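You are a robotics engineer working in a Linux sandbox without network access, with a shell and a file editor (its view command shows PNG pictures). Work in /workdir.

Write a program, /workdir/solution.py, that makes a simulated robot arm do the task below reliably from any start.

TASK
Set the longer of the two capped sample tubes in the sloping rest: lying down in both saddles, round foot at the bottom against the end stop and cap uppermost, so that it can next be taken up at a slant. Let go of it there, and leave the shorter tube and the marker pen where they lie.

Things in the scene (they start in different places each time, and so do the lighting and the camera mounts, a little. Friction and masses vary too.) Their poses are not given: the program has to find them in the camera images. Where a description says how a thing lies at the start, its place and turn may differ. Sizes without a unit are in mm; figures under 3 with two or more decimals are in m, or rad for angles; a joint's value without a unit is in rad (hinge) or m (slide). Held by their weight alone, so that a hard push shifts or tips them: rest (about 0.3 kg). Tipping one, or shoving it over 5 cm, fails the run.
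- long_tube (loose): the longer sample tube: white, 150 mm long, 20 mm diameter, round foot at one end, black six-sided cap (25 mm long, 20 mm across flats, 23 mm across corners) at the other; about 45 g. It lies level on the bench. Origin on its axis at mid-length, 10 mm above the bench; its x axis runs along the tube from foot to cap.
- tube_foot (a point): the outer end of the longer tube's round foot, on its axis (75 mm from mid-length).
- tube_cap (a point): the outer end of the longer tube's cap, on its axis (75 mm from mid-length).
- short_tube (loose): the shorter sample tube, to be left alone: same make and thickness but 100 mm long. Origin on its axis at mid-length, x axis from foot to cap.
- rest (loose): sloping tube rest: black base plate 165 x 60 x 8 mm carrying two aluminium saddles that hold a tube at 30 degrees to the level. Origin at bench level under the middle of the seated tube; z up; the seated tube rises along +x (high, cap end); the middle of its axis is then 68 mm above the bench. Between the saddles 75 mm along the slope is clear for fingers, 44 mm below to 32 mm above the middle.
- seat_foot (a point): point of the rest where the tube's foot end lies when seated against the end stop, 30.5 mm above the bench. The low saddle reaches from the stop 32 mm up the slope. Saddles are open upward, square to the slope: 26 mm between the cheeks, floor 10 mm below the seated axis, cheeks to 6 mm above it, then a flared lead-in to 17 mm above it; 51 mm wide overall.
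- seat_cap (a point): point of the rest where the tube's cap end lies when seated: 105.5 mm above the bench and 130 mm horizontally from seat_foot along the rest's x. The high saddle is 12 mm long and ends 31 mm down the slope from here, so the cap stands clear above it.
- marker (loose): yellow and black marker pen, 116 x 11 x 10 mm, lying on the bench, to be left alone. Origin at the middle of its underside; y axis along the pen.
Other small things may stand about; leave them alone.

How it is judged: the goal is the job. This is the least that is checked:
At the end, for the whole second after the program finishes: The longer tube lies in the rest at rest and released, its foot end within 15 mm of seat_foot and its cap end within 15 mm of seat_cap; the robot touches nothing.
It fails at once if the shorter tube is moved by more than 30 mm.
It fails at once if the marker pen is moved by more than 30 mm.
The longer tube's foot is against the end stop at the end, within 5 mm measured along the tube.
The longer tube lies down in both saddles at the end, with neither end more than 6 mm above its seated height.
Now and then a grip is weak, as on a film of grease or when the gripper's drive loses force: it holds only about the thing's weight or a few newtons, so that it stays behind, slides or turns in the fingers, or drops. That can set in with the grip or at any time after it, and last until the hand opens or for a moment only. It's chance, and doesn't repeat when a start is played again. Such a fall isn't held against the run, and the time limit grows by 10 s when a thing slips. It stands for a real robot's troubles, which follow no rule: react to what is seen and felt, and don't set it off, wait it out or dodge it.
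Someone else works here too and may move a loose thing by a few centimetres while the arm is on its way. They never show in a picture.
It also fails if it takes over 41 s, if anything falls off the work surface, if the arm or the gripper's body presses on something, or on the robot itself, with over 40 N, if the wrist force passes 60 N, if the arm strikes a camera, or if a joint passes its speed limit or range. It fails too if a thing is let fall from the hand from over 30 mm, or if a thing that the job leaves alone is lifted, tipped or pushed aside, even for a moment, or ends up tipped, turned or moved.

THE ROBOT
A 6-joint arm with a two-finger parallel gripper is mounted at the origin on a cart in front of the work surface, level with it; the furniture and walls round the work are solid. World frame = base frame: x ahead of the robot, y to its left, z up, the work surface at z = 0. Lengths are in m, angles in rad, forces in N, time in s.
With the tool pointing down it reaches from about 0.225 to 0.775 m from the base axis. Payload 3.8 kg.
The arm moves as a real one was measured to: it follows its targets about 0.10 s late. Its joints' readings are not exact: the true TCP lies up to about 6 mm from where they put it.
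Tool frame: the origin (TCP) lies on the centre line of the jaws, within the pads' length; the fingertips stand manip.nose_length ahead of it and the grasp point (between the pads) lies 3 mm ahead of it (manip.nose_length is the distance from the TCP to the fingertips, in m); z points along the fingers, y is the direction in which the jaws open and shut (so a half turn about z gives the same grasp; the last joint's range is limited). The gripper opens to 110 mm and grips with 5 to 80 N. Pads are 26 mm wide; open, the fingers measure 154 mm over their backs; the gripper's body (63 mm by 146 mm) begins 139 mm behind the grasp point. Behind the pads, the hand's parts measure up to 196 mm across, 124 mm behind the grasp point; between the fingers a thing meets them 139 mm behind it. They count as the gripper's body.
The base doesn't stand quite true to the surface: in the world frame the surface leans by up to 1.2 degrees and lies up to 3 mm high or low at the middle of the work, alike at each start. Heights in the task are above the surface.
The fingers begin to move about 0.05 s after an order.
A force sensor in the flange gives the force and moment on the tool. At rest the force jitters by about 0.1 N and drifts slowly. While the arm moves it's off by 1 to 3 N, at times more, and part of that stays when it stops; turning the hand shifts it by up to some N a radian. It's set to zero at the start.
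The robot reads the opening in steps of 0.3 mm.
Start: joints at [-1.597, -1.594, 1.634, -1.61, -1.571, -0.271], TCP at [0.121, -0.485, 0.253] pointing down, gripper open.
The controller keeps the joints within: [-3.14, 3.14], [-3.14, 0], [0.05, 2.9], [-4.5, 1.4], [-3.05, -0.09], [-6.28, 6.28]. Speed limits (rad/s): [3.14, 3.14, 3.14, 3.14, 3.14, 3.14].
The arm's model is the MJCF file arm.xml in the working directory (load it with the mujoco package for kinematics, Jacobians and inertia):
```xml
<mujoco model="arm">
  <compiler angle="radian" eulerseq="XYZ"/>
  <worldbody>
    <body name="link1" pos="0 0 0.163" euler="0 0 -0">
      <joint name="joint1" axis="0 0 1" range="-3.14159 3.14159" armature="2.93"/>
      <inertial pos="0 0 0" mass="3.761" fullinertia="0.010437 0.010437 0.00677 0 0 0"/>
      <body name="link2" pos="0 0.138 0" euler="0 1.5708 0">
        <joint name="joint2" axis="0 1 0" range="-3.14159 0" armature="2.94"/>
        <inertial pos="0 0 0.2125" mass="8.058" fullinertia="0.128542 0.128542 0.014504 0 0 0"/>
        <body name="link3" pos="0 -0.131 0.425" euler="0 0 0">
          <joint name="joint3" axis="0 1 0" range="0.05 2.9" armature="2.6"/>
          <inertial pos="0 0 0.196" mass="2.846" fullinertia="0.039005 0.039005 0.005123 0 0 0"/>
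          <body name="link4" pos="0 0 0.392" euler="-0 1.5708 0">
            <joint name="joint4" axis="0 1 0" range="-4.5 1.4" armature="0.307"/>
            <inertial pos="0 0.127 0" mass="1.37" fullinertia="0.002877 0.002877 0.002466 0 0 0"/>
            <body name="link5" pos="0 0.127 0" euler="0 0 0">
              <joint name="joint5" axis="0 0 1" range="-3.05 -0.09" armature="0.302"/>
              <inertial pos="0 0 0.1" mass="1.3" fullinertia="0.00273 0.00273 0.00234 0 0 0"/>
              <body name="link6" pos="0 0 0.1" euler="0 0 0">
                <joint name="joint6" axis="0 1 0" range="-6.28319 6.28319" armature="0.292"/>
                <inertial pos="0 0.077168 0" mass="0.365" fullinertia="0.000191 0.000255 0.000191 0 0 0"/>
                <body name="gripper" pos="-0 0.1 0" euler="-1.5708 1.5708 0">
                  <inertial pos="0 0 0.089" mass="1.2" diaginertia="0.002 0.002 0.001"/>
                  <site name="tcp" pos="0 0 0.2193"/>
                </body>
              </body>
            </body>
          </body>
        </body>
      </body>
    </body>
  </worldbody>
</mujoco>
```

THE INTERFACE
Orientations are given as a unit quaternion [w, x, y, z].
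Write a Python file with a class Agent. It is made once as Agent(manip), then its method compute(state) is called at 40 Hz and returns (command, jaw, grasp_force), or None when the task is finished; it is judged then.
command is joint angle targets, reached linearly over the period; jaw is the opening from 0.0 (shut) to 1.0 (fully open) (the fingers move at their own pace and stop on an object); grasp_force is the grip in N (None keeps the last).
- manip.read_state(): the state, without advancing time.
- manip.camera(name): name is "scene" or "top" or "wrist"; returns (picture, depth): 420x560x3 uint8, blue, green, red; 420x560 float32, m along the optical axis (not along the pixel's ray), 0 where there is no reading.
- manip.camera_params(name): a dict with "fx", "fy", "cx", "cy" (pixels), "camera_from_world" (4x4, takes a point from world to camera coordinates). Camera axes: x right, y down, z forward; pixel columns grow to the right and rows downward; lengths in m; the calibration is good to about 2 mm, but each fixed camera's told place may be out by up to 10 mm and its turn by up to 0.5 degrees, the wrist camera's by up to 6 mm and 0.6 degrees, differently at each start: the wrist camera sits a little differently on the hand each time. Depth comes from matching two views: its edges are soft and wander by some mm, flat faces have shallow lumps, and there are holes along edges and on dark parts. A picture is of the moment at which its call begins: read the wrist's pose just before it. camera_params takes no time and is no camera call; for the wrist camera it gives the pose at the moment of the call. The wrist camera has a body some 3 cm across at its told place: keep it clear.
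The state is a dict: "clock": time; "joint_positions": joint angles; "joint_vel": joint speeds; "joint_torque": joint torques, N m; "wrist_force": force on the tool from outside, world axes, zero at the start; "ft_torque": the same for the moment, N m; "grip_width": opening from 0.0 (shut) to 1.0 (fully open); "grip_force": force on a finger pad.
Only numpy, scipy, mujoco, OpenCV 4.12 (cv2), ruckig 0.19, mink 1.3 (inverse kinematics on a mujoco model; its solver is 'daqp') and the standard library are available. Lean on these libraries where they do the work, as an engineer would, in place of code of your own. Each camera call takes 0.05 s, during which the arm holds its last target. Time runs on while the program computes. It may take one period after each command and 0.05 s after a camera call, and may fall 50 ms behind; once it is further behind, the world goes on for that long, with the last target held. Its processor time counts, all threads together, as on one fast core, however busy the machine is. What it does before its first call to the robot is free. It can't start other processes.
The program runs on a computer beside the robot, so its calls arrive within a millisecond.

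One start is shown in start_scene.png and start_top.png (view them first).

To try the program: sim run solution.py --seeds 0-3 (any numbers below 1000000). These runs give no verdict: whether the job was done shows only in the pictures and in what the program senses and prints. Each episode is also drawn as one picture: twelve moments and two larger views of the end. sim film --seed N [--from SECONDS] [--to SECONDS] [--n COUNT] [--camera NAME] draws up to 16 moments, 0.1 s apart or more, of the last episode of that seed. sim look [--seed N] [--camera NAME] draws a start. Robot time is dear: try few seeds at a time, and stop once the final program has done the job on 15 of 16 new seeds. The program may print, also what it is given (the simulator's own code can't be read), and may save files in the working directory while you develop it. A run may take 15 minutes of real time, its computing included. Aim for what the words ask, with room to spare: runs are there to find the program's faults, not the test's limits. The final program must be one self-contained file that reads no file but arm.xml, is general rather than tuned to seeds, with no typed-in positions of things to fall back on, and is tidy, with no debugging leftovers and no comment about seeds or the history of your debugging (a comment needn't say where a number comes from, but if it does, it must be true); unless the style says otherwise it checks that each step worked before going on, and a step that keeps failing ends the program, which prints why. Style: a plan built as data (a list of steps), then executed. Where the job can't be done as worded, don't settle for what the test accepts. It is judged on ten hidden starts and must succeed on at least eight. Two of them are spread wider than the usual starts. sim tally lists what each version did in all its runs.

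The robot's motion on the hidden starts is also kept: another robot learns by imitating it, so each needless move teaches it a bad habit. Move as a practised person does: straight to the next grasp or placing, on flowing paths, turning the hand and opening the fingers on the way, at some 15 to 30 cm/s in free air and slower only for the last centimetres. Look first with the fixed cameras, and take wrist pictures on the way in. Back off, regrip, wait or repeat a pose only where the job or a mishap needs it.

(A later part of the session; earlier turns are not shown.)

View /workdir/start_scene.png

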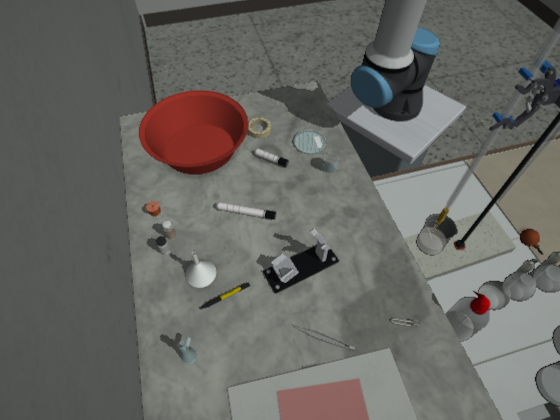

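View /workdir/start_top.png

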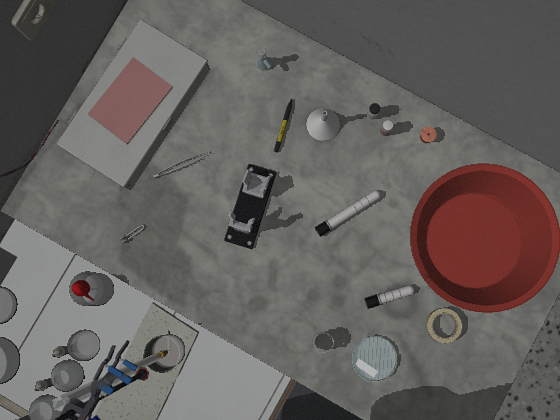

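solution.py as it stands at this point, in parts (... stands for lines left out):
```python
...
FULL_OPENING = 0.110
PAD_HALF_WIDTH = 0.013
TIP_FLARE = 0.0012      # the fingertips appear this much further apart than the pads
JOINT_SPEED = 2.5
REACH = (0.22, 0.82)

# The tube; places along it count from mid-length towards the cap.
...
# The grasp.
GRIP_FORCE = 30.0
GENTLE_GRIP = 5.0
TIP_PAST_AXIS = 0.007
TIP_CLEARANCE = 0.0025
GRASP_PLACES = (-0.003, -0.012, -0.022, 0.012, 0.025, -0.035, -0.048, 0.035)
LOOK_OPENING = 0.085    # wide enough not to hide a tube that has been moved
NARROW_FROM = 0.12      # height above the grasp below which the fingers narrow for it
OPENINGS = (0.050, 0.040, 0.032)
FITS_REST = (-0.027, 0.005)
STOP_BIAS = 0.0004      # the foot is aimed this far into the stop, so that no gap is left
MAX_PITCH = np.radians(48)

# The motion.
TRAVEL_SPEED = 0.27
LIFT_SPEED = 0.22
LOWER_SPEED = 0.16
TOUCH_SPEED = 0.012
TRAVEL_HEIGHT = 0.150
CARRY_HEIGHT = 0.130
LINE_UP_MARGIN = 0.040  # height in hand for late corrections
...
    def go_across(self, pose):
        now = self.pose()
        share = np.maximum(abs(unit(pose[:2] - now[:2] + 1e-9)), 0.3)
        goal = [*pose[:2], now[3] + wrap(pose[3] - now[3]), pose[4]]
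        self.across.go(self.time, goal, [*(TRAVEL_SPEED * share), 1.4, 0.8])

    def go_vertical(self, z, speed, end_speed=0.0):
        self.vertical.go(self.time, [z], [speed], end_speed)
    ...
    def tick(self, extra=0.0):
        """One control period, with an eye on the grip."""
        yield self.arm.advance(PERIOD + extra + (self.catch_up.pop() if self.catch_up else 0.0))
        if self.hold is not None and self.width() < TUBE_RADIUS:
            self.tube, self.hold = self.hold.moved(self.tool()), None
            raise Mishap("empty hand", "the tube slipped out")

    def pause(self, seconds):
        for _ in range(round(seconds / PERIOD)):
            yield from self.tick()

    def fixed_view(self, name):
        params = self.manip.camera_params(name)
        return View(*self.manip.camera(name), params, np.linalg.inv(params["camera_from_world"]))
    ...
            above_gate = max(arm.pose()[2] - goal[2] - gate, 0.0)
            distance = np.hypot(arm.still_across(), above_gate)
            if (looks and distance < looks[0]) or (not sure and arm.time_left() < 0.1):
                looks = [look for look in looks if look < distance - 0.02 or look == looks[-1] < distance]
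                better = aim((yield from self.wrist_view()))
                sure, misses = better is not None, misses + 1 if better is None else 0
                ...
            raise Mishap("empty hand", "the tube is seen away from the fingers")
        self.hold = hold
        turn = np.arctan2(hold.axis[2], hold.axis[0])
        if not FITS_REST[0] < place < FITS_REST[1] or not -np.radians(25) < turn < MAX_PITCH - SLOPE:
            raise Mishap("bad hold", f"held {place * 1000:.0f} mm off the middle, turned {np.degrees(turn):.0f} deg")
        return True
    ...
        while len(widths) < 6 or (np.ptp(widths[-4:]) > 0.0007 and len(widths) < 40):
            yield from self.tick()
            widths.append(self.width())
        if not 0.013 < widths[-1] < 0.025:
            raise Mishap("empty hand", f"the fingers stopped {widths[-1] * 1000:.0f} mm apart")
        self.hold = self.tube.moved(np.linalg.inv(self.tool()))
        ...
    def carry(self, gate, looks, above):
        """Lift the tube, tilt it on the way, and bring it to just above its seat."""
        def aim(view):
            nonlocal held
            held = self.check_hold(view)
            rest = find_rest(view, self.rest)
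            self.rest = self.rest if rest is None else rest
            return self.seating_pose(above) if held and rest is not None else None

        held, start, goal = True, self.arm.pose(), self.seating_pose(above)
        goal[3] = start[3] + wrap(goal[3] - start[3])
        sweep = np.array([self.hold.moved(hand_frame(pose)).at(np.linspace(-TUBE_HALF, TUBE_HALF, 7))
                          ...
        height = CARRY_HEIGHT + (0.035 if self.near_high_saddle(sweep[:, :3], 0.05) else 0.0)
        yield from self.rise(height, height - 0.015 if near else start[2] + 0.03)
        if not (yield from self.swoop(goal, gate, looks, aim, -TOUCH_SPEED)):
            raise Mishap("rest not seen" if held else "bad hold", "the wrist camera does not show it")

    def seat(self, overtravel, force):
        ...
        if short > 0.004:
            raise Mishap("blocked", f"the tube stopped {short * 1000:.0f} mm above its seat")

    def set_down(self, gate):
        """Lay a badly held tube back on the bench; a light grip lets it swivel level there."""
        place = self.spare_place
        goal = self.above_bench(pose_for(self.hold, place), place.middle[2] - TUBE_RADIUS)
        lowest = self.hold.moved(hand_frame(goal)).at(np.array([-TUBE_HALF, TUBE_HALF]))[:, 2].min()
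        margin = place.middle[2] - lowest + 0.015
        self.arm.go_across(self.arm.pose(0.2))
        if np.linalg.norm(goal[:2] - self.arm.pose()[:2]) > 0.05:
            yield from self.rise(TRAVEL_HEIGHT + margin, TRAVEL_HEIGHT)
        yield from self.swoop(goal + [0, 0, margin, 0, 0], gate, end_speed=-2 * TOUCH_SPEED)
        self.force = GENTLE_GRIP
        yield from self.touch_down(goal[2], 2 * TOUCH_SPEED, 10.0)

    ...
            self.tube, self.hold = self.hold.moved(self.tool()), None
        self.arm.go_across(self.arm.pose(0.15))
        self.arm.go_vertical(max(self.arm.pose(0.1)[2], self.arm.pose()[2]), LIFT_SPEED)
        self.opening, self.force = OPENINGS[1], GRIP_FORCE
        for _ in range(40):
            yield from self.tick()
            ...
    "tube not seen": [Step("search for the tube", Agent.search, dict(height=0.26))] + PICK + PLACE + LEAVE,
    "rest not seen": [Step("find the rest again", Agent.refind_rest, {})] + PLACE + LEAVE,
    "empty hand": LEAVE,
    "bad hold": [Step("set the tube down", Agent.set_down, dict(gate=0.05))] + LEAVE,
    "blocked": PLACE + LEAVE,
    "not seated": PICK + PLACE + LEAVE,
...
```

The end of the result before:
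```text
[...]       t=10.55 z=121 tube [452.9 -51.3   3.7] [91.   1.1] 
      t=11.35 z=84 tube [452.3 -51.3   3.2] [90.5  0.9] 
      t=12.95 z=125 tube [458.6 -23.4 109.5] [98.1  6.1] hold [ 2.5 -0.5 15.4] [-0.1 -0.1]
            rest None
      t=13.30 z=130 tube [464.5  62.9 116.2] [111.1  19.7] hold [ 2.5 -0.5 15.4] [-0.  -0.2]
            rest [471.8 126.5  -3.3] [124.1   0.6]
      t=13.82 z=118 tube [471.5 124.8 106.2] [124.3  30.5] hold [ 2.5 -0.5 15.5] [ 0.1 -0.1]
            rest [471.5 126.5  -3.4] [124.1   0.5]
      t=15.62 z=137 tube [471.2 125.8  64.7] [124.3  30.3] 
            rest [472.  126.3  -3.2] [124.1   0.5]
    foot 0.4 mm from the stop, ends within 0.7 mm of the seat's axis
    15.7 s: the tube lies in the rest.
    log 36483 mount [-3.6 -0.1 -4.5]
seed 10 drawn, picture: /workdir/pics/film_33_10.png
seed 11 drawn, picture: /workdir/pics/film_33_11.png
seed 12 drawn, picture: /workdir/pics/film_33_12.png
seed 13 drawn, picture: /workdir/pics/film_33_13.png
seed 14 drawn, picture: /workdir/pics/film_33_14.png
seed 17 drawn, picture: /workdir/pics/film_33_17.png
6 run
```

```bash
cd /workdir; python - <<'E'
s=open('solution.py').read()
def rep(a,b):
    global s
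    assert a in s,a
    s=s.replace(a,b)
rep("looks = [look for look in looks if look < distance - 0.02 or look == looks[-1] < distance]","looks = [look for look in looks if look < distance]")
rep('''        if self.hold is not None and self.width() < TUBE_RADIUS:
            self.tube, self.hold = self.hold.moved(self.tool()), None
''','''        if self.hold and self.width() < HELD_WIDTH[0]:
            if self.arm.pose(PERIOD)[2] < self.arm.pose()[2]:
                self.halt()
            self.tube, self.hold = self.hold.moved(self.tool()), None
''')
rep("if not 0.013 < widths[-1] < 0.025:","if not HELD_WIDTH[0] < widths[-1] < HELD_WIDTH[1]:")
rep("TIP_PAST_AXIS =","HELD_WIDTH = (0.013, 0.025)     # the pads give, so a held tube reads under its diameter\nTIP_PAST_AXIS =")
rep("FITS_REST = (-0.027, 0.005)","SEATABLE_PLACE = (-0.027, 0.005)    # holds at which the fingers fit between the saddles\nSEATABLE_TURN = np.radians([-25, 10])")
rep("if not FITS_REST[0] < place < FITS_REST[1] or not -np.radians(25) < turn < MAX_PITCH - SLOPE:","if not (SEATABLE_PLACE[0] < place < SEATABLE_PLACE[1] and SEATABLE_TURN[0] < turn < SEATABLE_TURN[1]):")
rep('''            nonlocal held
            held = self.check_hold(view)
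''','''            nonlocal unseen
            held = self.check_hold(view)
            unseen = 0 if held else unseen + 1
            if unseen > 1:
                raise Mishap("unknown hold", "the wrist camera does not show the tube")
''')
rep("held, start, goal = True,","unseen, start, goal = 0,")
rep('Mishap("rest not seen" if held else "bad hold", "the wrist','Mishap("rest not seen", "the wrist')
rep('''    def set_down(self, gate):
        """Lay a badly held tube back on the bench; a light grip lets it swivel level there."""
''','''    def set_down(self, gate, doubt):
        """Lay a badly held tube back on the bench; a light grip lets it swivel level there.

        `doubt` is how much lower than believed the tube may be hanging.
        """
''')
rep("lowest + 0.015","lowest + doubt")
rep("self.rise(TRAVEL_HEIGHT + margin, TRAVEL_HEIGHT)","self.rise(TRAVEL_HEIGHT + margin / 2, TRAVEL_HEIGHT)")
rep("2 * TOUCH_SPEED","SET_DOWN_SPEED"); rep("TOUCH_SPEED = 0.012","TOUCH_SPEED = 0.012\nSET_DOWN_SPEED = 0.030")
rep('''dict(gate=0.05))] + LEAVE,''','''dict(gate=0.05, doubt=0.015))] + LEAVE,
    "unknown hold": [Step("set the tube down", Agent.set_down, dict(gate=0.02, doubt=0.075))] + LEAVE,''')
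rep("self.opening, self.force = OPENINGS[1], GRIP_FORCE","self.opening, self.force = max(self.opening, RELEASE_OPENING), GRIP_FORCE")
rep("OPENINGS = (0.050, 0.040, 0.032)","OPENINGS = (0.050, 0.040, 0.032)\nRELEASE_OPENING = 0.040")
rep('''        goal = [*pose[:2], now[3] + wrap(pose[3] - now[3]), pose[4]]
        self.across.go(self.time, goal, [*(TRAVEL_SPEED * share), 1.4, 0.8])
''','''        turn = wrap(pose[3] - now[3])
        last_joint = self.commanded.q[-1] - turn
        if abs(last_joint) > LAST_JOINT_RANGE:
            turn += 2 * np.pi * np.sign(last_joint)
        self.across.go(self.time, [*pose[:2], now[3] + turn, pose[4]], [*(TRAVEL_SPEED * share), *TURN_SPEEDS])
''')
rep("JOINT_SPEED = 2.5","JOINT_SPEED = 2.5\nLAST_JOINT_RANGE = 5.3")
rep("LIFT_SPEED = 0.22","TURN_SPEEDS = (1.4, 0.8)        # yaw, pitch\nLIFT_SPEED = 0.22")
a=s.index("    def pause("); b=s.index("    def fixed_view"); s=s[:a]+s[b:]
open('solution.py','w').write(s)
E
cat solution.py; awk 'length>120' solution.py
```

```text
"""Lay the longer sample tube in the sloping rest, foot against the end stop.

The job is a list of steps (PLAN, at the end of the file). Each step checks its own
result; a step that fails names a mishap, and RECOVERY lists the steps to run then.

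The fixed cameras give the rough places. Wrist pictures taken on the way in give the
exact ones, and show the held tube and the rest together, so that errors of the arm and
of the camera's mount cancel. A hand pose is (x, y, z, yaw, pitch) of the TCP; the
tool's x axis lies along the tube from foot to cap, the camera on the foot's side.
"""
import os
from collections import Counter, namedtuple

import cv2
import mink
import mujoco
import numpy as np
import ruckig
from scipy.ndimage import gaussian_filter1d
from scipy.spatial.distance import cdist
from scipy.spatial.transform import Rotation

cv2.setNumThreads(1)

# The robot.
PERIOD = 0.025
CAMERA_TIME = 0.05
FULL_OPENING = 0.110
PAD_HALF_WIDTH = 0.013
TIP_FLARE = 0.0012      # the fingertips appear this much further apart than the pads
JOINT_SPEED = 2.5
LAST_JOINT_RANGE = 5.3
REACH = (0.22, 0.82)

# The tube; places along it count from mid-length towards the cap.
TUBE_RADIUS = 0.010
TUBE_HALF = 0.075
CAP_START = 0.050

# The rest, in its own frame.
SLOPE = np.radians(30)
SEAT_HEIGHT = 0.068
PLATE_HALF = (0.0821, 0.0296)   # as it appears: pale ground bleeds a little into black
PLATE_BOTTOM, PLATE_TOP = 0.003, 0.008
PLATE_MIDDLE = -0.009
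LOW_SADDLE_X, HIGH_SADDLE_X = -0.052, 0.035
SCREWS = [(PLATE_MIDDLE + x, y) for x in (-0.0718, 0.0718) for y in (-0.021, 0.021)]
SCREW_RADIUS, SCREW_TOP = 0.0043, 0.011
STOP_BACK = (-0.0722, 0.031)   # x and z of the end stop's outer top edge

# The grasp.
GRIP_FORCE = 30.0
GENTLE_GRIP = 5.0
HELD_WIDTH = (0.013, 0.025)     # the pads give, so a held tube reads under its diameter
TIP_PAST_AXIS = 0.007
TIP_CLEARANCE = 0.0025
GRASP_PLACES = (-0.003, -0.012, -0.022, 0.012, 0.025, -0.035, -0.048, 0.035)
LOOK_OPENING = 0.085    # wide enough not to hide a tube that has been moved
NARROW_FROM = 0.12      # height above the grasp below which the fingers narrow for it
OPENINGS = (0.050, 0.040, 0.032)
RELEASE_OPENING = 0.040
SEATABLE_PLACE = (-0.027, 0.005)    # holds at which the fingers fit between the saddles
SEATABLE_TURN = np.radians([-25, 10])
STOP_BIAS = 0.0004      # the foot is aimed this far into the stop, so that no gap is left
MAX_PITCH = np.radians(48)

# The motion.
TRAVEL_SPEED = 0.27
TURN_SPEEDS = (1.4, 0.8)        # yaw, pitch
LIFT_SPEED = 0.22
LOWER_SPEED = 0.16
TOUCH_SPEED = 0.012
SET_DOWN_SPEED = 0.030
TRAVEL_HEIGHT = 0.150
CARRY_HEIGHT = 0.130
LINE_UP_MARGIN = 0.040  # height in hand for late corrections
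MAX_MISSES = 5
MAX_TRIES = 4

UP = np.array([0.0, 0.0, 1.0])


# ---------------------------------------------------------------- geometry

def unit(v):
    return v / np.linalg.norm(v, axis=-1, keepdims=True)


def wrap(angle):
    return (angle + np.pi) % (2 * np.pi) - np.pi


def heading(direction):
    """Yaw and pitch of a unit vector."""
    return np.arctan2(direction[1], direction[0]), np.arcsin(direction[2])


def frame(rotation, origin):
    matrix = np.eye(4)
    matrix[:3, :3], matrix[:3, 3] = rotation, origin
    return matrix


def apply(matrix, points):
    return points @ matrix[:3, :3].T + matrix[:3, 3]


def hand_frame(pose):
    return frame(Rotation.from_euler("ZYX", [pose[3], -pose[4], np.pi]).as_matrix(), pose[:3])


def robust_step(jacobian, error, scale):
    """One Gauss-Newton step with Cauchy weights."""
    weight = 1 / np.sqrt(1 + (error / scale) ** 2)
    return np.linalg.lstsq(jacobian * weight[:, None], error * weight, rcond=None)[0]


def thin(points, cell):
    """Keep one point per cell."""
    keys = np.floor(points / cell).astype(np.int64) @ [1, 4096, 4096 ** 2]
    return points[np.unique(keys, return_index=True)[1]]


def consensus(points):
    """The mean of the points that agree with the first."""
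    return np.mean([point for point in points if np.linalg.norm(point - points[0]) < 0.045], 0)


class Tube(namedtuple("Tube", "middle axis")):
    """The long tube's axis, pointing from foot to cap."""

    def at(self, along):
        return self.middle + np.multiply.outer(along, self.axis)

    def moved(self, matrix):
        return Tube(apply(matrix, self.middle), matrix[:3, :3] @ self.axis)

    def split(self, points):
        """Each point's place along the tube and its offset from the axis."""
        along = (points - self.middle) @ self.axis
        return along, points - self.at(along)


def seat_of(rest):
    """The tube as it lies when seated in the rest (a 4x4 frame)."""
    return Tube(SEAT_HEIGHT * UP, np.array([np.cos(SLOPE), 0, np.sin(SLOPE)])).moved(rest)


def pose_for(hold, target):
    """The hand pose that brings a tube, held as `hold` in the tool frame, to `target`."""
    yaw, pitch = heading(target.axis)
    pitch = np.clip(pitch + np.arctan2(hold.axis[2], hold.axis[0]), -MAX_PITCH, MAX_PITCH)
    yaw -= heading(hold.moved(hand_frame([0, 0, 0, 0, pitch])).axis)[0]
    offset = hold.moved(hand_frame([0, 0, 0, yaw, pitch])).middle
    return np.r_[target.middle - offset, yaw, pitch]


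# ---------------------------------------------------------------- seeing

class View:
    """One picture with its point cloud (every second pixel) and the bench plane."""

    def __init__(self, picture, depth, params, world_from_camera):
        self.focal = np.array([params["fx"], params["fy"]])
        self.centre = np.array([params["cx"], params["cy"]])
        self.camera_from_world = np.linalg.inv(world_from_camera)
        self.eye = world_from_camera[:3, 3]
        self.picture = picture
        self.grey = cv2.cvtColor(picture, cv2.COLOR_BGR2GRAY).astype(np.float32)
        blue, red = (picture[::2, ::2, c].astype(np.float32) for c in (0, 2))
        self.coloured = red - blue > np.maximum(0.4 * red, 18)

        self.depth = cv2.medianBlur(depth, 5)[::2, ::2]
        self.valid = self.depth > 0
        u, v = ((np.arange(0, size, 2) - self.centre[i]) / self.focal[i] for i, size in enumerate(depth.shape[::-1]))
        local = np.stack([u * self.depth, v[:, None] * self.depth, self.depth], -1, dtype=np.float32)
        self.points = cv2.transform(local, world_from_camera[:3])
        x, y, z = np.moveaxis(self.points, -1, 0)
        radius = np.hypot(x, y)
        self.in_reach = self.valid & (x > 0) & (radius > REACH[0]) & (radius < REACH[1])
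        self.plane = self._fit_bench(self.points[self.in_reach & (abs(z) < 0.04)][::13])
        self.height = np.where(self.valid, z - self.bench_z(self.points), np.nan).astype(np.float32)
        bench = self.in_reach & (abs(self.height) < 0.005)
        self.sees_bench = bench.sum() > 1500
        if self.sees_bench:
            self.bench_grey = np.percentile(self.grey[::2, ::2][bench][::5], 65)
            self.pixel_size = np.median(self.depth[bench][::5]) / self.focal[0]

    @staticmethod
    def _fit_bench(points):
        if len(points) < 100:
            return np.zeros(3)
        rows = np.c_[points[:, :2], np.ones(len(points))]
        plane = np.array([0, 0, np.median(points[:, 2])])
        for scale in (0.005, 0.003, 0.002, 0.001, 0.001, 0.001):
            plane += robust_step(rows, points[:, 2] - rows @ plane, scale)
        return plane

    def bench_z(self, points):
        return points[..., 0] * self.plane[0] + points[..., 1] * self.plane[1] + self.plane[2]

    def on_bench(self, x, y, yaw):
        """A frame that stands on the bench."""
        normal = unit(np.r_[-self.plane[:2], 1])
        side = unit(np.cross(normal, [np.cos(yaw), np.sin(yaw), 0]))
        return frame(np.c_[np.cross(side, normal), side, normal], [x, y, self.plane @ [x, y, 1]])

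    def sample(self, points, *images):
        """Each image's values where a 2-D array of world points appears; NaN out of view."""
        local = apply(self.camera_from_world, points)
        pixels = (local[..., :2] / local[..., 2:] * self.focal + self.centre).astype(np.float32)
        return [cv2.remap(np.asarray(image, np.float32), pixels * (len(image) / len(self.grey)), None,
                          cv2.INTER_LINEAR, borderValue=np.nan) for image in images]


def fingertip_error(view, opening, nose):
    """How far off the open fingertips appear in a wrist view made in the tool frame."""
    points = view.points[view.valid & view.coloured]
    orange = view.picture[..., 2].astype(np.float32) - view.picture[..., 0]
    outward, back = np.mgrid[-0.012:0.012:0.0001, -0.012:0.018:0.0002]
    corners, faces = [], []
    for side in (-1, 1):
        x, y, z = (points * [1, side, 1]).T
        face = y[(abs(x) < 0.006) & (abs(y - opening / 2) < 0.010) & (z > -0.06) & (z < 0.005)]
        patch = np.dstack([back - PAD_HALF_WIDTH, side * (outward + opening / 2), 0 * back + nose])
        tone = view.sample(patch, orange)[0]
        finger = tone > (np.median(tone[:20]) + np.median(tone[-20:, -20:])) / 2
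        finger = cv2.morphologyEx(finger.astype(np.uint8), cv2.MORPH_OPEN, np.ones((7, 5))) > 0
        if len(face) < 50 or not finger.any():
            return None
        front = finger.any(0).argmax()
        edge = gaussian_filter1d(tone[:, front:front + 50].mean(1), 6, order=1).argmax()
        corners.append(patch[edge, front] - view.eye)
        faces.append(np.median(face))
    scale = (opening + TIP_FLARE) / (corners[1][1] - corners[0][1])
    error = view.eye + scale * np.mean(corners, 0) - [-PAD_HALF_WIDTH, 0, nose]
    error[1] = (faces[1] - faces[0]) / 2
    return error if np.linalg.norm(error) < 0.015 else None


def propose_tubes(view, count):
    """Rough long tubes, best first: raised pale ridges of the right length with a dark end."""
    height = np.nan_to_num(view.height)
    window = np.ones((int(0.025 / view.pixel_size) | 1,) * 2, np.uint8)
    raised = cv2.morphologyEx(np.maximum(height, 0), cv2.MORPH_TOPHAT, window) > 0.008
    raised &= view.in_reach & ~view.coloured & (height < 0.22)
    shade = cv2.blur(view.grey, (3, 3))[::2, ::2] / view.bench_grey
    caps = thin(view.points[raised & (shade < 0.6)], 0.007)
    feet = thin(view.points[raised & (shade > 0.4)], 0.007)
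    i, j = np.nonzero(abs(cdist(caps, feet) - 0.122) < 0.004)
    caps, feet = caps[i], feet[j]

    def profile(along, aside=0.0):
        axes = unit(caps - feet)
        line = caps[:, None] + (along - 0.0625)[:, None] * axes[:, None]
        line = line + aside * unit(np.cross(axes, UP) + 1e-9)[:, None]
        seen, tone, coloured = view.sample(line, view.height, shade, view.coloured)
        return seen - (line[..., 2] - view.bench_z(line)), tone, coloured > 0.5

    caps, feet = caps[:30000], feet[:30000]
    if len(caps):
        miss = profile(np.array([-0.04, -0.02, 0.03]))[0]
        keep = (abs(miss) < 0.007).sum(1) >= 2
        caps, feet = caps[keep][::keep.sum() // 1500 + 1], feet[keep][::keep.sum() // 1500 + 1]
    if not len(caps):
        return []
    body = np.linspace(-0.062, 0.042, 12)
    miss, tone, coloured = profile(body)
    cap_tone = np.nan_to_num(profile(np.array([0.056, 0.0625, 0.068]))[1], nan=0.4).mean(1)
    solid = (abs(miss) < 0.007) & (tone > 1.5 * cap_tone[:, None]) & ~coloured
    flank = np.fmax(profile(body, 0.019)[0], profile(body, -0.019)[0])
    ridge = np.nan_to_num(np.clip((miss - flank) / 0.012, 0, 1), nan=0.7).mean(1)
    contrast = np.clip(1 - cap_tone / np.nan_to_num(tone, nan=0.1).mean(1), 0, 1)
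    score = np.minimum(solid[:, :4].mean(1), solid.mean(1)) * ridge * contrast
    tubes = []
    while len(tubes) < count and score.max() > 0.2:
        best = score.argmax()
        alike = np.linalg.norm(np.c_[caps - caps[best], feet - feet[best]], axis=1) < 0.03
        good = alike & (score > 0.9 * score[best])
        cap, axis = caps[good].mean(0), unit((caps - feet)[good].mean(0))
        tubes.append(Tube(cap - 0.0625 * axis - 0.007 * UP, axis))
        score[alike] = 0
    return tubes


def fit_tube(view, tube):
    """Fit a cylinder to a close view and slide it to the cap's edge; None if it is no long tube."""
    points = view.points[(view.height > 0.006) & ~view.coloured]
    along, offset = tube.split(points)
    points = points[(abs(along) < TUBE_HALF) & (np.linalg.norm(offset, axis=1) < 0.035)]
    for gate in (0.017, 0.014, 0.013, 0.012, 0.012, 0.012):
        along, offset = tube.split(points)
        distance = np.linalg.norm(offset, axis=1)
        side = unit(np.cross(tube.axis, view.eye - tube.middle))
        front = np.cross(side, tube.axis)
        near = (along > -0.060) & (along < 0.042) & (distance < gate) & (offset @ front > 0.005)
        if near.sum() < 40:
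            return None
        basis = np.c_[side, front]
        normal = unit(offset[near]) @ basis
        step = robust_step(np.c_[normal, normal * along[near, None]], distance[near] - TUBE_RADIUS, 0.001)
        tube = Tube(tube.middle + basis @ step[:2], unit(tube.axis + basis @ step[2:]))

    along = np.arange(-0.110, 0.095, 0.0005)
    crest = tube.at(along) + TUBE_RADIUS * front
    tone, depth, coloured = view.sample(crest + np.multiply.outer([-0.002, 0, 0.002], side)[:, None],
                                        view.grey, np.where(view.valid, view.depth, np.nan), view.coloured)
    tone = np.where(coloured > 0.3, np.nan, tone).mean(0)
    means = np.convolve(tone, np.ones(14) / 14, "same")
    drop = np.nan_to_num(np.log((np.roll(means, 9) + 5) / (np.roll(means, -9) + 5)))
    drop[(along < 0.015) | (along > 0.085) | (np.roll(means, -9) > 0.65 * view.bench_grey)] = 0
    edge = drop.argmax()
    if drop[edge] < 0.5:
        return None
    pale, dark = means[edge - 9], means[edge + 9]
    edge += np.flatnonzero(tone[edge - 12:edge + 8] > 0.6 * dark + 0.4 * pale)[-1] - 12
    shift = along[edge] - CAP_START

    miss = depth[1] - apply(view.camera_from_world, crest)[:, 2]
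    for low, high in ((-0.064, -0.035), (-0.035, 0.040)):
        part = (along - shift > low) & (along - shift < high)
        if np.mean(abs(miss[part]) < 0.004) < 0.5 or np.mean(miss[part] > 0.008) > 0.15:
            return None
    return Tube(tube.at(shift), tube.axis)


def find_tube(view, guess):
    """The long tube in a wrist view, or None."""
    if not view.sees_bench:
        return None
    tube = fit_tube(view, guess)
    if tube is None:
        tube = next(filter(None, (fit_tube(view, rough) for rough in propose_tubes(view, 3))), None)
    return tube and (fit_tube(view, tube) or tube)


def propose_rests(view, middle, span, yaws, close):
    """Rough rests within `span` of `middle`, best first: dark rectangles on a paler ground.

    In a close view the depth is good enough to rule out shadows and to show the low saddle.
    """
    cell, half = 0.004, 25
    ticks = np.arange(-span - half * cell, span + half * cell, cell)
    grid = np.dstack(np.meshgrid(ticks + middle[0], ticks + middle[1]))
    tone, height = view.sample(np.dstack([grid, view.bench_z(grid) + PLATE_TOP / 2]), view.grey, view.height)
< truncated lines 346-644 >
....go_across(goal)
        while not committed or arm.time < arm.vertical.end - PERIOD:
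            above_gate = max(arm.pose()[2] - goal[2] - gate, 0.0)
            distance = np.hypot(arm.still_across(), above_gate)
            if (looks and distance < looks[0]) or (not sure and arm.time_left() < 0.1):
                looks = [look for look in looks if look < distance]
                better = aim((yield from self.wrist_view()))
                sure, misses = better is not None, misses + 1 if better is None else 0
                if misses >= MAX_MISSES:
                    return False
                if sure:
                    goal = better
                    arm.go_across(goal)
                continue
            spare = 0.0 if level is not None else min(LINE_UP_MARGIN, above_gate)
            lined_up = arm.still_across((above_gate - spare) / LOWER_SPEED + 0.1 * (level is None)) < 0.004
            committed = lined_up and sure
            wanted = goal[2] if committed else goal[2] + gate
            if lined_up if level is None else abs(wanted - level) > (0.002 if end_speed else 0.0007):
                level = wanted
                arm.go_vertical(level, LOWER_SPEED, end_speed if committed else 0.0)
            yield from self.tick()
            if not self.catch_up and np.linalg.norm(self.state["wrist_force"]) > 18:
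                self.halt()
                raise Mishap("blocked" if self.hold else "empty hand", "the hand met something on its way")
        return True

    def touch_down(self, z, speed, force):
        """Lower to `z`, but stop when the hand is pushed up with `force`; True if it was."""
        self.arm.go_vertical(z, speed)
        readings = []
        while self.arm.time_left() > -0.12:
            yield from self.tick()
            readings.append(self.state["wrist_force"][2])
            if len(readings) > 6 and np.mean(readings[-2:]) - np.median(readings[:-2]) > force:
                self.halt()
                return True
        return False

    def grasp_pose(self, place, bench_z):
        """The pose that puts the pads on the tube at `place`, the fingertips clear of the bench."""
        hold = Tube(np.array([-place, 0, self.manip.nose_length - TIP_PAST_AXIS]), np.eye(3)[0])
        return self.above_bench(pose_for(hold, self.tube), bench_z)

    def above_bench(self, pose, bench_z):
        dip = self.manip.nose_length * np.cos(pose[4]) + PAD_HALF_WIDTH * abs(np.sin(pose[4]))
        pose[2] = max(pose[2], bench_z + dip + TIP_CLEARANCE)
        return pose

    def aim_at_tube(self, view):
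        """Find the tube, and choose a grasp at which the fingers meet nothing else."""
        self.opening = LOOK_OPENING
        tube = find_tube(view, self.tube)
        if tube is None:
            return None
        self.tube = tube
        own = cv2.dilate((view.coloured & (view.depth < 0.25)).astype(np.uint8), None, iterations=4) > 0
        things = view.points[(view.height > 0.004) & ~own]
        along, offset = tube.split(things)
        things = things[(abs(along) < 0.1) & (np.linalg.norm(offset, axis=1) > 0.018)]
        options = []
        for place in GRASP_PLACES:
            pose = self.grasp_pose(place, view.bench_z(tube.middle))
            x, y, z = apply(np.linalg.inv(hand_frame(pose)), things).T
            behind_tip = self.manip.nose_length - z
            beside = (abs(x) < PAD_HALF_WIDTH + 0.003) & (behind_tip > -0.001) & (behind_tip < 0.1)
            for opening in OPENINGS:
                back = opening / 2 + 0.006 + np.minimum(0.45 * behind_tip, 0.03)
                options.append((max((beside & (abs(y) < back)).sum(), 3), pose, opening))
            if min(option[0] for option in options) == 3:
                break
        _, pose, opening = min(options, key=lambda option: option[0])
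        if self.arm.pose()[2] - pose[2] < NARROW_FROM:
            self.opening = opening
        return pose

    def check_hold(self, view):
        """Measure how the tube sits in the fingers, and that it can be seated like that."""
        tool = self.tool()
        tube = find_tube(view, self.hold.moved(tool))
        if tube is None:
            return False
        hold = tube.moved(np.linalg.inv(tool))
        place, offset = hold.split(np.array([0, 0, self.manip.nose_length - TIP_PAST_AXIS]))
        if np.linalg.norm(offset) > 0.03 or abs(place) > TUBE_HALF:
            self.tube, self.hold = tube, None
            raise Mishap("empty hand", "the tube is seen away from the fingers")
        self.hold = hold
        turn = np.arctan2(hold.axis[2], hold.axis[0])
        if not (SEATABLE_PLACE[0] < place < SEATABLE_PLACE[1] and SEATABLE_TURN[0] < turn < SEATABLE_TURN[1]):
            raise Mishap("bad hold", f"held {place * 1000:.0f} mm off the middle, turned {np.degrees(turn):.0f} deg")
        return True

    def seating_pose(self, above=0.0):
        seat = seat_of(self.rest)
        return pose_for(self.hold, Tube(seat.at(-STOP_BIAS) + above * UP, seat.axis))

    def near_high_saddle(self, points, distance):
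        saddle = apply(self.rest, np.array([HIGH_SADDLE_X, 0, 0]))
        return np.linalg.norm((points - saddle)[..., :2], axis=-1).min() < distance

    # -- the steps

    def calibrate(self):
        """Find where the wrist camera really sits, from the fingertips in its picture."""
        params = self.manip.camera_params("wrist")
        camera = np.linalg.inv(params["camera_from_world"] @ self.tool())
        error = fingertip_error(View(*self.manip.camera("wrist"), params, camera),
                                self.width(), self.manip.nose_length)
        yield from self.tick()
        if error is None:
            raise Mishap("nothing seen", "the fingertips are not in the wrist picture")
        self.mount_error = error

    def survey(self):
        """Find the tube and the rest with the fixed cameras."""
        tubes, rests = [], []
        for name in ("scene", "top"):
            view = self.fixed_view(name)
            if view.sees_bench:
                tubes.append(search_tube(view))
                rests.append(search_rest(view))
        yield from self.tick()
        tubes, rests = ([thing for thing in things if thing is not None] for things in (tubes, rests))
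        if not tubes or not rests:
            raise Mishap("nothing seen", "the fixed cameras do not show both the tube and the rest")
        self.tube = Tube(consensus([tube.middle for tube in tubes]), tubes[0].axis)
        self.rest = frame(rests[0][:3, :3], consensus([rest[:3, 3] for rest in rests]))

    def reach(self, gate, looks):
        """Bring the open fingers down on either side of the tube."""
        goal = self.grasp_pose(GRASP_PLACES[0], self.tube.middle[2] - TUBE_RADIUS)
        if np.linalg.norm(goal[:2] - self.arm.pose()[:2]) > 0.03:
            yield from self.rise(TRAVEL_HEIGHT, TRAVEL_HEIGHT - 0.025)
        self.opening = LOOK_OPENING
        if self.near_high_saddle(self.tube.at(np.array([-0.04, 0, 0.04])), 0.09):
            gate = max(gate, TRAVEL_HEIGHT - 0.015 - goal[2])
        if not (yield from self.swoop(goal, gate, looks, self.aim_at_tube)):
            raise Mishap("tube not seen", "it is not where it was expected")

    def grip(self):
        """Close the fingers until they stand still on the tube."""
        self.opening, widths = 0.0, []
        while len(widths) < 6 or (np.ptp(widths[-4:]) > 0.0007 and len(widths) < 40):
            yield from self.tick()
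            widths.append(self.width())
        if not HELD_WIDTH[0] < widths[-1] < HELD_WIDTH[1]:
            raise Mishap("empty hand", f"the fingers stopped {widths[-1] * 1000:.0f} mm apart")
        self.hold = self.tube.moved(np.linalg.inv(self.tool()))
        self.spare_place = self.spare_place or self.tube

    def carry(self, gate, looks, above):
        """Lift the tube, tilt it on the way, and bring it to just above its seat."""
        def aim(view):
            nonlocal unseen
            held = self.check_hold(view)
            unseen = 0 if held else unseen + 1
            if unseen > 1:
                raise Mishap("unknown hold", "the wrist camera does not show the tube")
            rest = find_rest(view, self.rest)
            self.rest = self.rest if rest is None else rest
            return self.seating_pose(above) if held and rest is not None else None

        unseen, start, goal = 0, self.arm.pose(), self.seating_pose(above)
        goal[3] = start[3] + wrap(goal[3] - start[3])
        sweep = np.array([self.hold.moved(hand_frame(pose)).at(np.linspace(-TUBE_HALF, TUBE_HALF, 7))
                          for pose in np.linspace(start, goal, 20)])
        near = self.near_high_saddle(sweep[0], 0.07)
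        height = CARRY_HEIGHT + (0.035 if self.near_high_saddle(sweep[:, :3], 0.05) else 0.0)
        yield from self.rise(height, height - 0.015 if near else start[2] + 0.03)
        if not (yield from self.swoop(goal, gate, looks, aim, -TOUCH_SPEED)):
            raise Mishap("rest not seen", "the wrist camera does not show it")

    def seat(self, overtravel, force):
        """Lower straight down, which closes on the saddles and the end stop together."""
        z = self.seating_pose()[2]
        yield from self.touch_down(z - overtravel, TOUCH_SPEED, force)
        short = self.tool()[2, 3] - z
        if short > 0.004:
            raise Mishap("blocked", f"the tube stopped {short * 1000:.0f} mm above its seat")

    def set_down(self, gate, doubt):
        """Lay a badly held tube back on the bench; a light grip lets it swivel level there.

        `doubt` is how much lower than believed the tube may be hanging.
        """
        place = self.spare_place
        goal = self.above_bench(pose_for(self.hold, place), place.middle[2] - TUBE_RADIUS)
        lowest = self.hold.moved(hand_frame(goal)).at(np.array([-TUBE_HALF, TUBE_HALF]))[:, 2].min()
        margin = place.middle[2] - lowest + doubt
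        self.arm.go_across(self.arm.pose(0.2))
        if np.linalg.norm(goal[:2] - self.arm.pose()[:2]) > 0.05:
            yield from self.rise(TRAVEL_HEIGHT + margin / 2, TRAVEL_HEIGHT)
        yield from self.swoop(goal + [0, 0, margin, 0, 0], gate, end_speed=-SET_DOWN_SPEED)
        self.force = GENTLE_GRIP
        yield from self.touch_down(goal[2], SET_DOWN_SPEED, 10.0)

    def release(self):
        """Open the fingers just enough to leave the tube."""
        if self.hold:
            self.tube, self.hold = self.hold.moved(self.tool()), None
        self.arm.go_across(self.arm.pose(0.15))
        self.arm.go_vertical(max(self.arm.pose(0.1)[2], self.arm.pose()[2]), LIFT_SPEED)
        self.opening, self.force = max(self.opening, RELEASE_OPENING), GRIP_FORCE
        for _ in range(40):
            yield from self.tick()
            if self.width() > self.opening - 0.008:
                return
        raise Mishap("empty hand", "the fingers did not open")

    def withdraw(self, distance):
        """Draw the hand back along the fingers, unless it is already high enough to look."""
        pose = np.insert(self.arm.across.goal, 2, self.arm.vertical.goal)
        distance = np.clip(TRAVEL_HEIGHT - pose[2], 0.0, distance)
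        pose[:3] -= distance * hand_frame(pose)[:3, 2]
        self.arm.go_across(pose)
        self.arm.go_vertical(pose[2], LIFT_SPEED)
        while self.arm.time_left() > 0:
            yield from self.tick()

    def inspect(self, along_limit, across_limit):
        """See that the tube lies in both saddles with its foot at the stop."""
        view = yield from self.wrist_view()
        tube, rest = find_tube(view, self.tube), find_rest(view, self.rest)
        yield from self.tick()
        if tube is None:
            raise Mishap("tube not seen", "it is not below the hand")
        self.tube, self.rest = tube, self.rest if rest is None else rest
        along, offset = seat_of(self.rest).split(tube.at(np.array([-TUBE_HALF, TUBE_HALF])))
        gap, off = along[0] + TUBE_HALF, np.linalg.norm(offset, axis=1).max()
        report = f"foot {gap * 1000:.1f} mm from the stop, ends within {off * 1000:.1f} mm of the seat's axis"
        if abs(gap) > along_limit or off > across_limit:
            raise Mishap("not seated", report)
        print(report)

    def search(self, height):
        """Find a lost tube: with the fixed cameras, or else with the wrist camera from higher up."""
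        self.arm.go_across(self.arm.pose(0.15))
        yield from self.rise(TRAVEL_HEIGHT, TRAVEL_HEIGHT)
        for name in ("scene", "top"):
            view = self.fixed_view(name)
            tube = search_tube(view) if view.sees_bench else None
            yield from self.tick()
            if tube:
                self.tube = tube
                return
        self.arm.go_across(np.r_[self.tube.middle, self.arm.pose()[3], 0.0])
        yield from self.rise(height, height)
        tube = find_tube((yield from self.wrist_view()), self.tube)
        if tube is None:
            raise Mishap("tube not seen", "no camera shows it")
        self.tube = tube

    def refind_rest(self):
        """Take the hand out of the fixed cameras' way and find the rest with them again."""
        yield from self.rise(TRAVEL_HEIGHT, TRAVEL_HEIGHT)
        self.arm.go_across(pose_for(self.hold, self.spare_place))
        while self.arm.time_left() > 0:
            yield from self.tick()
        for name in ("top", "scene"):
            view = self.fixed_view(name)
            rest = search_rest(view) if view.sees_bench else None
            yield from self.tick()
            if rest is not None:
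                self.rest = rest
                return
        raise Mishap("rest not seen", "no camera shows it")


Step = namedtuple("Step", "name action settings")

LOOK = [
    Step("calibrate the wrist camera", Agent.calibrate, {}),
    Step("find the tube and the rest", Agent.survey, {}),
]
PICK = [
    Step("reach for the tube", Agent.reach, dict(gate=0.035, looks=(0.15, 0.08, 0.025))),
    Step("grip the tube", Agent.grip, {}),
]
PLACE = [
    Step("carry it to the rest", Agent.carry, dict(gate=0.030, looks=(0.15, 0.06, 0.006), above=0.005)),
    Step("seat it", Agent.seat, dict(overtravel=0.003, force=2.5)),
]
LEAVE = [
    Step("let go", Agent.release, {}),
    Step("withdraw", Agent.withdraw, dict(distance=0.07)),
    Step("check the result", Agent.inspect, dict(along_limit=0.003, across_limit=0.006)),
]
PLAN = LOOK + PICK + PLACE + LEAVE

RECOVERY = {
    "nothing seen": PLAN,
    "tube not seen": [Step("search for the tube", Agent.search, dict(height=0.26))] + PICK + PLACE + LEAVE,
    "rest not seen": [Step("find the rest again", Agent.refind_rest, {})] + PLACE + LEAVE,
    "empty hand": LEAVE,
    "bad hold": [Step("set the tube down", Agent.set_down, dict(gate=0.05, doubt=0.015))] + LEAVE,
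    "unknown hold": [Step("set the tube down", Agent.set_down, dict(gate=0.02, doubt=0.075))] + LEAVE,
    "blocked": PLACE + LEAVE,
    "not seated": PICK + PLACE + LEAVE,
}
```

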